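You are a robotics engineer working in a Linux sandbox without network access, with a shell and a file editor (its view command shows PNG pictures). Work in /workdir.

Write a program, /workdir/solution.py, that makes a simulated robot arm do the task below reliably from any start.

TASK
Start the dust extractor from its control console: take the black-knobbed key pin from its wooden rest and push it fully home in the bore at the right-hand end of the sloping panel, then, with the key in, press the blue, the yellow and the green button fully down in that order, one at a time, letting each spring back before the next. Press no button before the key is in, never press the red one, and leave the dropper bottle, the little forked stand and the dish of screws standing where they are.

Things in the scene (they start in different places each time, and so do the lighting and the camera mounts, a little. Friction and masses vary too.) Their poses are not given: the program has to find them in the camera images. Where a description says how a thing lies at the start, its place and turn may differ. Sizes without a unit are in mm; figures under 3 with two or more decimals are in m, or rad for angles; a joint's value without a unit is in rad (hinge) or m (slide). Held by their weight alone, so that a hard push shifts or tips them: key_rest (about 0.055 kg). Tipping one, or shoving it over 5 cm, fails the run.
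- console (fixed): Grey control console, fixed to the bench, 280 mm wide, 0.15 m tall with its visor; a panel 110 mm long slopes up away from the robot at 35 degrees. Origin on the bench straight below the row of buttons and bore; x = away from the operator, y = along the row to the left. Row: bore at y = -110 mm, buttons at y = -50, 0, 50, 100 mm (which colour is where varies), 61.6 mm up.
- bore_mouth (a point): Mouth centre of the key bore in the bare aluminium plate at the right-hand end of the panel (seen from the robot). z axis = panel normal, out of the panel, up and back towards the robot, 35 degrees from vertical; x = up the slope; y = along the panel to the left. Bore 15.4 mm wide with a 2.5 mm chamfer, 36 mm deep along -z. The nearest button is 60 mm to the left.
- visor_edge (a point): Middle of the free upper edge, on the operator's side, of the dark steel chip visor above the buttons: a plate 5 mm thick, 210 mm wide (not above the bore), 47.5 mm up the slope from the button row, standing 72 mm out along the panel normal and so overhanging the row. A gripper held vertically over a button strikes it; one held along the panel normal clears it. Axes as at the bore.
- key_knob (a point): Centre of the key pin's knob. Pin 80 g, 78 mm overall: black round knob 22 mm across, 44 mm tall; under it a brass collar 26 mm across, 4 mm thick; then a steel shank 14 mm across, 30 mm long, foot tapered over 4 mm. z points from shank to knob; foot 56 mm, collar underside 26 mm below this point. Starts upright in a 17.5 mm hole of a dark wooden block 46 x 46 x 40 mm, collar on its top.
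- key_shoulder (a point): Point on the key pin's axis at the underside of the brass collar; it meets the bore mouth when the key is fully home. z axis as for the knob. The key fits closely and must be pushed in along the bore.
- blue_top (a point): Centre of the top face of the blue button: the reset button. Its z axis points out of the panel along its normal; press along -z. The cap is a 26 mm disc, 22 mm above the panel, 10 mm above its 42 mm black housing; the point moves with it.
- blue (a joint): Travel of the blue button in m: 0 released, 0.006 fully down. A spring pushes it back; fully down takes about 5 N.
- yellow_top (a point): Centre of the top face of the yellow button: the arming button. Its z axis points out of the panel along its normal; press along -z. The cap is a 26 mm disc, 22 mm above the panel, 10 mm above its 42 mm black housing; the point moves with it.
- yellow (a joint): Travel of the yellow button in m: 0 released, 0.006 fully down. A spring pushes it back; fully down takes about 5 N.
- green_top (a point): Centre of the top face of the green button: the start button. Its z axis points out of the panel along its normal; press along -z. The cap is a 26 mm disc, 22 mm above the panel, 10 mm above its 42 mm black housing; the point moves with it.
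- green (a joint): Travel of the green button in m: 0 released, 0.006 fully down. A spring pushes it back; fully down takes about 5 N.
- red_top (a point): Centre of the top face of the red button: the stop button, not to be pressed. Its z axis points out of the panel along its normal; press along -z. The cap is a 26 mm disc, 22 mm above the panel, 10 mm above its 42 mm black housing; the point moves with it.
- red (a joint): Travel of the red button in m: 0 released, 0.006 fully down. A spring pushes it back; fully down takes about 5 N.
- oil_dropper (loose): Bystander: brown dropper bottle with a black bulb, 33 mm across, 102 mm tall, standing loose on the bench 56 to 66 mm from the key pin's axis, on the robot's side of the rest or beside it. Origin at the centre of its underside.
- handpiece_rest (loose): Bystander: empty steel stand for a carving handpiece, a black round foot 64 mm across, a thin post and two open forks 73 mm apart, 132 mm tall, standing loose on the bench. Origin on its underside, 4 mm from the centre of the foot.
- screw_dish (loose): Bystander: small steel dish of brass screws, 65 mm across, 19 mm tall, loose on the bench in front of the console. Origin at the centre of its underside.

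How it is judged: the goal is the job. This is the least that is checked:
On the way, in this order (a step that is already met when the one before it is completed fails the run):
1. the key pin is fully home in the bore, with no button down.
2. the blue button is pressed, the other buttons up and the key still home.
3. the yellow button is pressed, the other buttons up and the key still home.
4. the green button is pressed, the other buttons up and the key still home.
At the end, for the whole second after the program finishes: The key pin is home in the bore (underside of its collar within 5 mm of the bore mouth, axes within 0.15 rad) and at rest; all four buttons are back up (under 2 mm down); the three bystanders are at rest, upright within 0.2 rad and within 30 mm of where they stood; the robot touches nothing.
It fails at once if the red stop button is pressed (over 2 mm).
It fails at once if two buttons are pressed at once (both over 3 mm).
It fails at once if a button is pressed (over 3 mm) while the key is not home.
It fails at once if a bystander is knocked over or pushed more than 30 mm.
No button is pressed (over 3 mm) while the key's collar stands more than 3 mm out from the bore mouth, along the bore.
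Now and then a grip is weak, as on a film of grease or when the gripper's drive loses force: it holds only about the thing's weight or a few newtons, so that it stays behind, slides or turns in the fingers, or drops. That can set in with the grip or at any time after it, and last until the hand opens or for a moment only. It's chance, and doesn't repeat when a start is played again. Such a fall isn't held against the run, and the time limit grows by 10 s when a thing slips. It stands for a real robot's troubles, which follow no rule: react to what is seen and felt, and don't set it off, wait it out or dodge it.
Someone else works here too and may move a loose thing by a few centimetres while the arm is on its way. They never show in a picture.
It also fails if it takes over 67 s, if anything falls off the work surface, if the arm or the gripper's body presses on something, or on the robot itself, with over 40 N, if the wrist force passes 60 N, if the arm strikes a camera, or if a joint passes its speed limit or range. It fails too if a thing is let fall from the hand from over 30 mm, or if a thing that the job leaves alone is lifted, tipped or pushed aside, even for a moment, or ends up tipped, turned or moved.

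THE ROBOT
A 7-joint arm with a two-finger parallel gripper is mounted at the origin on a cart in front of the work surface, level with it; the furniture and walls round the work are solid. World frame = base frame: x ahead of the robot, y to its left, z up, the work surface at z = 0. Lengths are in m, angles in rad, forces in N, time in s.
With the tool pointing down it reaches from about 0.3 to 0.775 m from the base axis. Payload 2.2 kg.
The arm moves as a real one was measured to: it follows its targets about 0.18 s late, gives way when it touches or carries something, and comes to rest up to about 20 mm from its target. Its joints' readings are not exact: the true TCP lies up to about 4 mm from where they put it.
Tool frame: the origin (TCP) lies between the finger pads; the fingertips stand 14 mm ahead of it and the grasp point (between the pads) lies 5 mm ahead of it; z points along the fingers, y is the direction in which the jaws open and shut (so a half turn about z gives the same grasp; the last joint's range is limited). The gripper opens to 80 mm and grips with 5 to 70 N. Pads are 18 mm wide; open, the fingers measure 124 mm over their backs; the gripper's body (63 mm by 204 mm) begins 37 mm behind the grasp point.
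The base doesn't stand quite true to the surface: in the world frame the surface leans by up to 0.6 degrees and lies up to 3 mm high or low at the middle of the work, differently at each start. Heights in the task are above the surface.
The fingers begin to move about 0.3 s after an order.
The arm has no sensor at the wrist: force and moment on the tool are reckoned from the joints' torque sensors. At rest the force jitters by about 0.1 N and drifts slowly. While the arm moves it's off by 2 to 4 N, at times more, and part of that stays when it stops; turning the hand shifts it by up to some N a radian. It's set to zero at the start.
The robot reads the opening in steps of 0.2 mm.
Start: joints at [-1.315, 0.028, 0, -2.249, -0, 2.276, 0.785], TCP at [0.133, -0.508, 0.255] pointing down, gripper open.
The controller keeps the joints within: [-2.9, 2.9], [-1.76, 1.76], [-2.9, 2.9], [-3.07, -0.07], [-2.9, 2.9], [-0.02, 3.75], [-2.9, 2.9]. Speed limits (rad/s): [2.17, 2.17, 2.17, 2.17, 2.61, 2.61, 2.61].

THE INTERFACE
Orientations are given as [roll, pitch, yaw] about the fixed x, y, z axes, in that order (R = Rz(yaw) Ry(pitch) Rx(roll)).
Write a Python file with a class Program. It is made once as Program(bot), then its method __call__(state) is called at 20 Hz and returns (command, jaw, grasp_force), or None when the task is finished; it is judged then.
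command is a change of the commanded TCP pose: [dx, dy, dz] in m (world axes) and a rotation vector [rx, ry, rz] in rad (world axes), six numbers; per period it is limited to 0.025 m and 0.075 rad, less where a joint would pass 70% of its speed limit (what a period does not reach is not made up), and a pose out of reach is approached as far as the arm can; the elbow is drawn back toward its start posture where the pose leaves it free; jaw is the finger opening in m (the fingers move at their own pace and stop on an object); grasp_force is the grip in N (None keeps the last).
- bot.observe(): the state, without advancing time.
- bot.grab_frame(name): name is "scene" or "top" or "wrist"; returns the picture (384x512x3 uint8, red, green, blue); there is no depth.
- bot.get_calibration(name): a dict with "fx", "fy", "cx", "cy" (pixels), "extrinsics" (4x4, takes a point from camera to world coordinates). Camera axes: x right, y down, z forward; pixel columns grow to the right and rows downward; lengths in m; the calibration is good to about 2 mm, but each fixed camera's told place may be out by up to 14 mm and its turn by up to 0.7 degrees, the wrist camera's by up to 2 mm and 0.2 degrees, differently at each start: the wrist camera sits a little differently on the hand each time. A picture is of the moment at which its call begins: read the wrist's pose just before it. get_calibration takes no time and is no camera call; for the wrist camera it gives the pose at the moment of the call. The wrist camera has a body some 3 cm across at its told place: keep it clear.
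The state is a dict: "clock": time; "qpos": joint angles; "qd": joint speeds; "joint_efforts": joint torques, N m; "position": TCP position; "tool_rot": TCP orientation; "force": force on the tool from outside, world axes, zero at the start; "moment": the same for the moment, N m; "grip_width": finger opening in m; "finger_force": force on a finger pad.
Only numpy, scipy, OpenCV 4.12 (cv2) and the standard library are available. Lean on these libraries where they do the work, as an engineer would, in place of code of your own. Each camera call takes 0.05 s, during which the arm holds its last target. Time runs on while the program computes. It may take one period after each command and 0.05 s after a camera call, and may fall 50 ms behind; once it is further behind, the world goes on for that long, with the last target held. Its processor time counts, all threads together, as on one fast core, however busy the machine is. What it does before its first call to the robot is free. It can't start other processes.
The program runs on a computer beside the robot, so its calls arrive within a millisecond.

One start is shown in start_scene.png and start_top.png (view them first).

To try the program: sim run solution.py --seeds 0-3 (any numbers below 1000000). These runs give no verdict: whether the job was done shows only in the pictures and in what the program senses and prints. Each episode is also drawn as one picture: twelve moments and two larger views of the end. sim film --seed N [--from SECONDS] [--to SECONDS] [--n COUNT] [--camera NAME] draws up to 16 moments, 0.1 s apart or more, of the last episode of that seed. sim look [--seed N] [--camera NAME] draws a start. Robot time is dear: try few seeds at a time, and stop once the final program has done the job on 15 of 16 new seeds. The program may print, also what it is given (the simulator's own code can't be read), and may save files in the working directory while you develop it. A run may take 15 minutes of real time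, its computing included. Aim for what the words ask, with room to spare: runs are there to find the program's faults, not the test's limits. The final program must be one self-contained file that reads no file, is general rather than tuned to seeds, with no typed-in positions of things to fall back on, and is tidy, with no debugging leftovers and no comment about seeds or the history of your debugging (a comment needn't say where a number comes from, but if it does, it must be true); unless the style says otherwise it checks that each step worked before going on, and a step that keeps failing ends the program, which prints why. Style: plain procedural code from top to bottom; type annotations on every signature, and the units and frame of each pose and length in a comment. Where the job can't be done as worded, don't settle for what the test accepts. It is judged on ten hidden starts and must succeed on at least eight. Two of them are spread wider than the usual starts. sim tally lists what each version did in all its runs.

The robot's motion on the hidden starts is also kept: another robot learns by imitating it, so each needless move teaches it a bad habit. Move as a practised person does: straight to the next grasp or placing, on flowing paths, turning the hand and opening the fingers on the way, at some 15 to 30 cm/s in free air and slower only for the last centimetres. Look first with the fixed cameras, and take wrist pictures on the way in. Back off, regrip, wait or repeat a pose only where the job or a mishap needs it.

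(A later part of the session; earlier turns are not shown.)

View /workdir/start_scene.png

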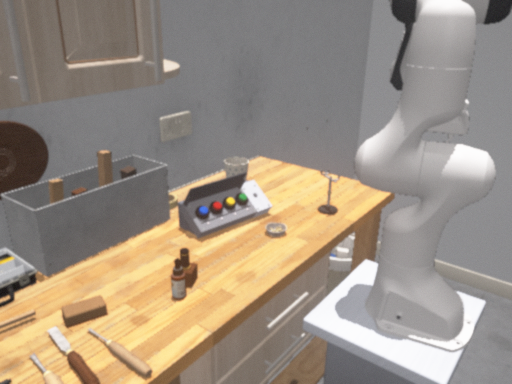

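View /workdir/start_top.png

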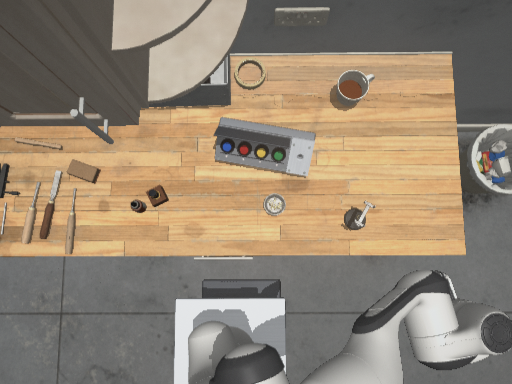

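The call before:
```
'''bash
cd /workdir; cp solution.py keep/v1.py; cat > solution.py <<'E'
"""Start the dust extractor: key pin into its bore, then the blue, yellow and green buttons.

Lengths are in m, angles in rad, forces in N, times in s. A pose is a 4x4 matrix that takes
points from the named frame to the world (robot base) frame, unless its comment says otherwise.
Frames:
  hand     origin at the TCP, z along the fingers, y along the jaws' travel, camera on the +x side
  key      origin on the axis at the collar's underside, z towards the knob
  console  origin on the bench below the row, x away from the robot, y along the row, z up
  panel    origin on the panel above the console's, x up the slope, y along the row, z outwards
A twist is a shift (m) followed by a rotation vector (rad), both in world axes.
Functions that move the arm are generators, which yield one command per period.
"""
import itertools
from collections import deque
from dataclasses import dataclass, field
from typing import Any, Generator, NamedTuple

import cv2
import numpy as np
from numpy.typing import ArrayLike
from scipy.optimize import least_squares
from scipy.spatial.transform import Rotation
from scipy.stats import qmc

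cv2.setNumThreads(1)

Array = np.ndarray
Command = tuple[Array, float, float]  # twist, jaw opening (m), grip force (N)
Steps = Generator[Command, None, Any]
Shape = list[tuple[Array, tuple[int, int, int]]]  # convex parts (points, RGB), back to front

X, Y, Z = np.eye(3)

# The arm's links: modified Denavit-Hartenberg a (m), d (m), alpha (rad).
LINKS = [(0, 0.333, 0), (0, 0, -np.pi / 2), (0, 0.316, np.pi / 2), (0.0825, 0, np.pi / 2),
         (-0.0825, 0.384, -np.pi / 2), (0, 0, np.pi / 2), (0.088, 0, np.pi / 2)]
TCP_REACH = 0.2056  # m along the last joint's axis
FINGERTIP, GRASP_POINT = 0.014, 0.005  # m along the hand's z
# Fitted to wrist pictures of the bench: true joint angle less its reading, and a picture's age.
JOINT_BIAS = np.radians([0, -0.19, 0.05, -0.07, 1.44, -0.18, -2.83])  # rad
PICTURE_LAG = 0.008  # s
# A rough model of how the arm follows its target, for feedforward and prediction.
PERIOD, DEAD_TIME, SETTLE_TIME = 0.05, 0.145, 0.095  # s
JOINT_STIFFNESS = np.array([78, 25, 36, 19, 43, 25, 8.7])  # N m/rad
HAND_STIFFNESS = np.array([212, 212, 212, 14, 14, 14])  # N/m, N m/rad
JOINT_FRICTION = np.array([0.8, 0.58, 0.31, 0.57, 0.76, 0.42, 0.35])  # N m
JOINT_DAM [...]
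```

```text
0 [433.  141.8  -0. ] True 0.15
1 [409.4 140.8  -0. ] True 0.15
2 [ 485.  -300.1   -0. ] True 0.14
3 [466.5 132.2  -0. ] True 0.14
4 [ 377.1 -339.4   -0. ] True 0.14
5 [429.8 132.   -0. ] True 0.15
6 [ 357.4 -283.8   -0. ] True 0.14
7 [429.4 251.1  -0. ] True 0.14
8 [483.4 125.5  -0. ] True 0.15
9 [461.  144.4  -0. ] True 0.14
10 [ 395.6 -324.3   -0. ] True 0.15
11 [398.8 170.4  -0. ] True 0.15
12 [ 396.1 -250.3   -0. ] True 0.14
13 [ 480.7 -314.1   -0. ] True 0.15
14 [ 384.5 -270.8   -0. ] True 0.15
15 [ 464.8 -330.4   -0. ] True 0.15
345_246 [0, 1, 1, 1, 0, 1, 1] [ 0.  0. -0.] 10 9 X [ 0.4 -0.1 -1.7] 000 [-0. -0.  0.] roll 0.15 [] t 0.066 True
386_274 [1, 1, 1, 1, 0, 1, 1] [ 0. -0. -0.] 11 11 11 11 11 11 11 11 11 11 11 [ 0.2  0.1 -0.1] 00000111111 [-0.2  0.2 -0.8] roll 0.20 [ 5.  -1.2 -3. ] t 0.067 True
399_170 [1, 1, 1, 1, 1, 1] [-0.   0.1  0. ] 11 11 11 11 11 11 11 11 11 11 11 11 11 11 [ 1.4 -0.3 -2.6] 00000000001111 [ 0.1  0.3 -0. ] roll 0.30 [0.9 0.8 1.3] t 0.069 True
399_317 [1, 1, 1, 1, 1, 1, 1, 1] [0.2 0.1 0.3] 12 12 12 12 11 12 12 12 12 12 12 12 12 [ 0.1  0.1 -0.1] 0000000111111 [-0.3  0.7  0.5] roll 0.30 [-1.7 -1.6 -1.2] t 0.072 True
399_350 [1, 1, 1, 1, 1, 1, 1] [0. 0. 0.] 11 11 11 11 11 11 11 11 11 11 11 [-0.2  0.2  0.1] 00000001111 [ 0.5 -0.1  0.4] roll 0.40 [-0.1 -0.9 -2.5] t 0.070 True
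409_275 [0, 1, 1, 1, 1, 1, 1, 1] [0.2 0.  0.3] 11 11 11 10 10 9 11 11 12 12 11 [-0.4  0.4  0.4] 00000011111 [-0.2 -0.5  0.5] roll 0.30 [ 2.7 -3.3 -3.3] t 0.074 True
426_289 [1, 1, 1, 1, 1, 1, 1] [-0. -0.  0.] 10 9 11 11 9 9 9 9 9 11 11 [-0.3  0.5  0.7] 00000001111 [0.1 0.9 0.6] roll 0.40 [-1.2 -0.9 -1.1] t 0.061 True
427_331 [0, 1, 1, 1, 1, 1, 1] [ 0.2 -0.   0.1] 11 11 11 11 10 11 10 10 10 10 10 10 [ 0.4  0.1 -0.4] 000001111111 [-0.4  0.8  0.7] roll 0.15 [-0.   0.9  1. ] t 0.060 True
430_132 [1, 1, 1, 1, 1, 1] [1.9 0.1 4.5] 9 8 9 9 9 8 9 9 10 10 10 10 [ 1.  -0.1 -1.8] 000000111111 [-0. -0.  0.] roll 0.15 [] t 0.061 True
430_365 [1, 1, 1, 1, 1, 1, 1] [-0.  0.  0.] 11 11 11 12 12 12 12 12 12 12 11 12 [ 0.1  0.2 -0.1] 000000011111 [-0.3  0.9  0.5] roll 0.20 [-1.2 -0.4 -0.8] t 0.064 True
433_159 [0, 1, 1, 1, 1, 1] [0.1 0.  0.1] 10 11 10 11 11 11 11 10 10 11 11 10 11 10 [-0.1  0.2  0. ] 00000001111111 [-0.1  1.6  0.1] roll 0.30 [0.  0.8 0.8] t 0.073 True
436_226 [1, 1, 0, 0, 1, 1] [-0.1  0.1 -0.2] 10 11 11 11 11 11 11 9 9 11 11 11 10 [-0.2  0.1 -0. ] 0000000011111 [ 0.6 -0.3 -1.6] roll 0.30 [-1.1 -2.4 -4.6] t 0.075 True
440_328 [0, 1, 1, 1, 1, 1, 1] [ 0.1 -0.   0.2] 11 9 9 11 9 9 9 11 9 11 11 12 [-0.2  0.4  0.7] 000000111111 [-1.1  1.1  0.8] roll 0.30 [-2.2 -1.5 -1.3] t 0.075 True
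442_213 [1, 1, 1, 1, 1, 1, 1] [0.2 0.2 0.5] 10 10 11 10 11 10 10 10 11 11 10 10 11 11 10 10 [-0.3  0.4  0.1] 0000000001111111 [-0.1  1.6  0.3] roll 0.20 [-0.  -0.4  0.2] t 0.063 True
455_295 [1, 1, 1, 1, 1, 1, 1] [0.1 0.  0.1] 11 11 11 12 11 11 8 7 7 7 7 7 [-0.2  0.4  0.3] 000011111111 [-0.9  0.4  0.9] roll 0.15 [-1.  -0.2 -1.5] t 0.065 True
458_214 [0, 1, 1, 1, 1, 1] [0. 0. 0.] 11 11 9 9 9 9 9 9 8 9 6 -0 -1 -1 -1 -1 -1 [-2.6  0.5  0.4] 00000000011111111 [0.6 1.4 0.1] roll 0.40 [-1.   0.2 -0.5] t 0.070 True
459_406 [0, 0, 0, 1, 1, 1, 1, 1] [-0.   0.1  0. ] 12 9 11 10 11 11 9 11 11 11 11 11 12 [0.2 0.1 0.1] 0000000011111 [0.1 1.5 0.3] roll 0.20 [0.4 0.8 0.6] t 0.071 True
483_126 [1, 1, 1, 1, 1, 1] [ 1.2 -0.3  3. ] 10 10 10 8 10 9 9 10 10 10 10 10 10 10 10 [ 0.9  0.  -1.8] 000000001111111 [-0. -0.  0.] roll 0.15 [-0.   0.   0.7] t 0.074 True
485_300 [0, 1, 1, 1, 1, 1, 1] [ 0.6 -0.1  1.3] 10 11 10 10 10 11 11 11 11 10 [ 1.1 -0.1 -2.7] 0000001111 [-0. -0.  0.] roll 0.30 [] t 0.080 True
/r_none [ 360.7 -266.    -0. ] True 0.15
```

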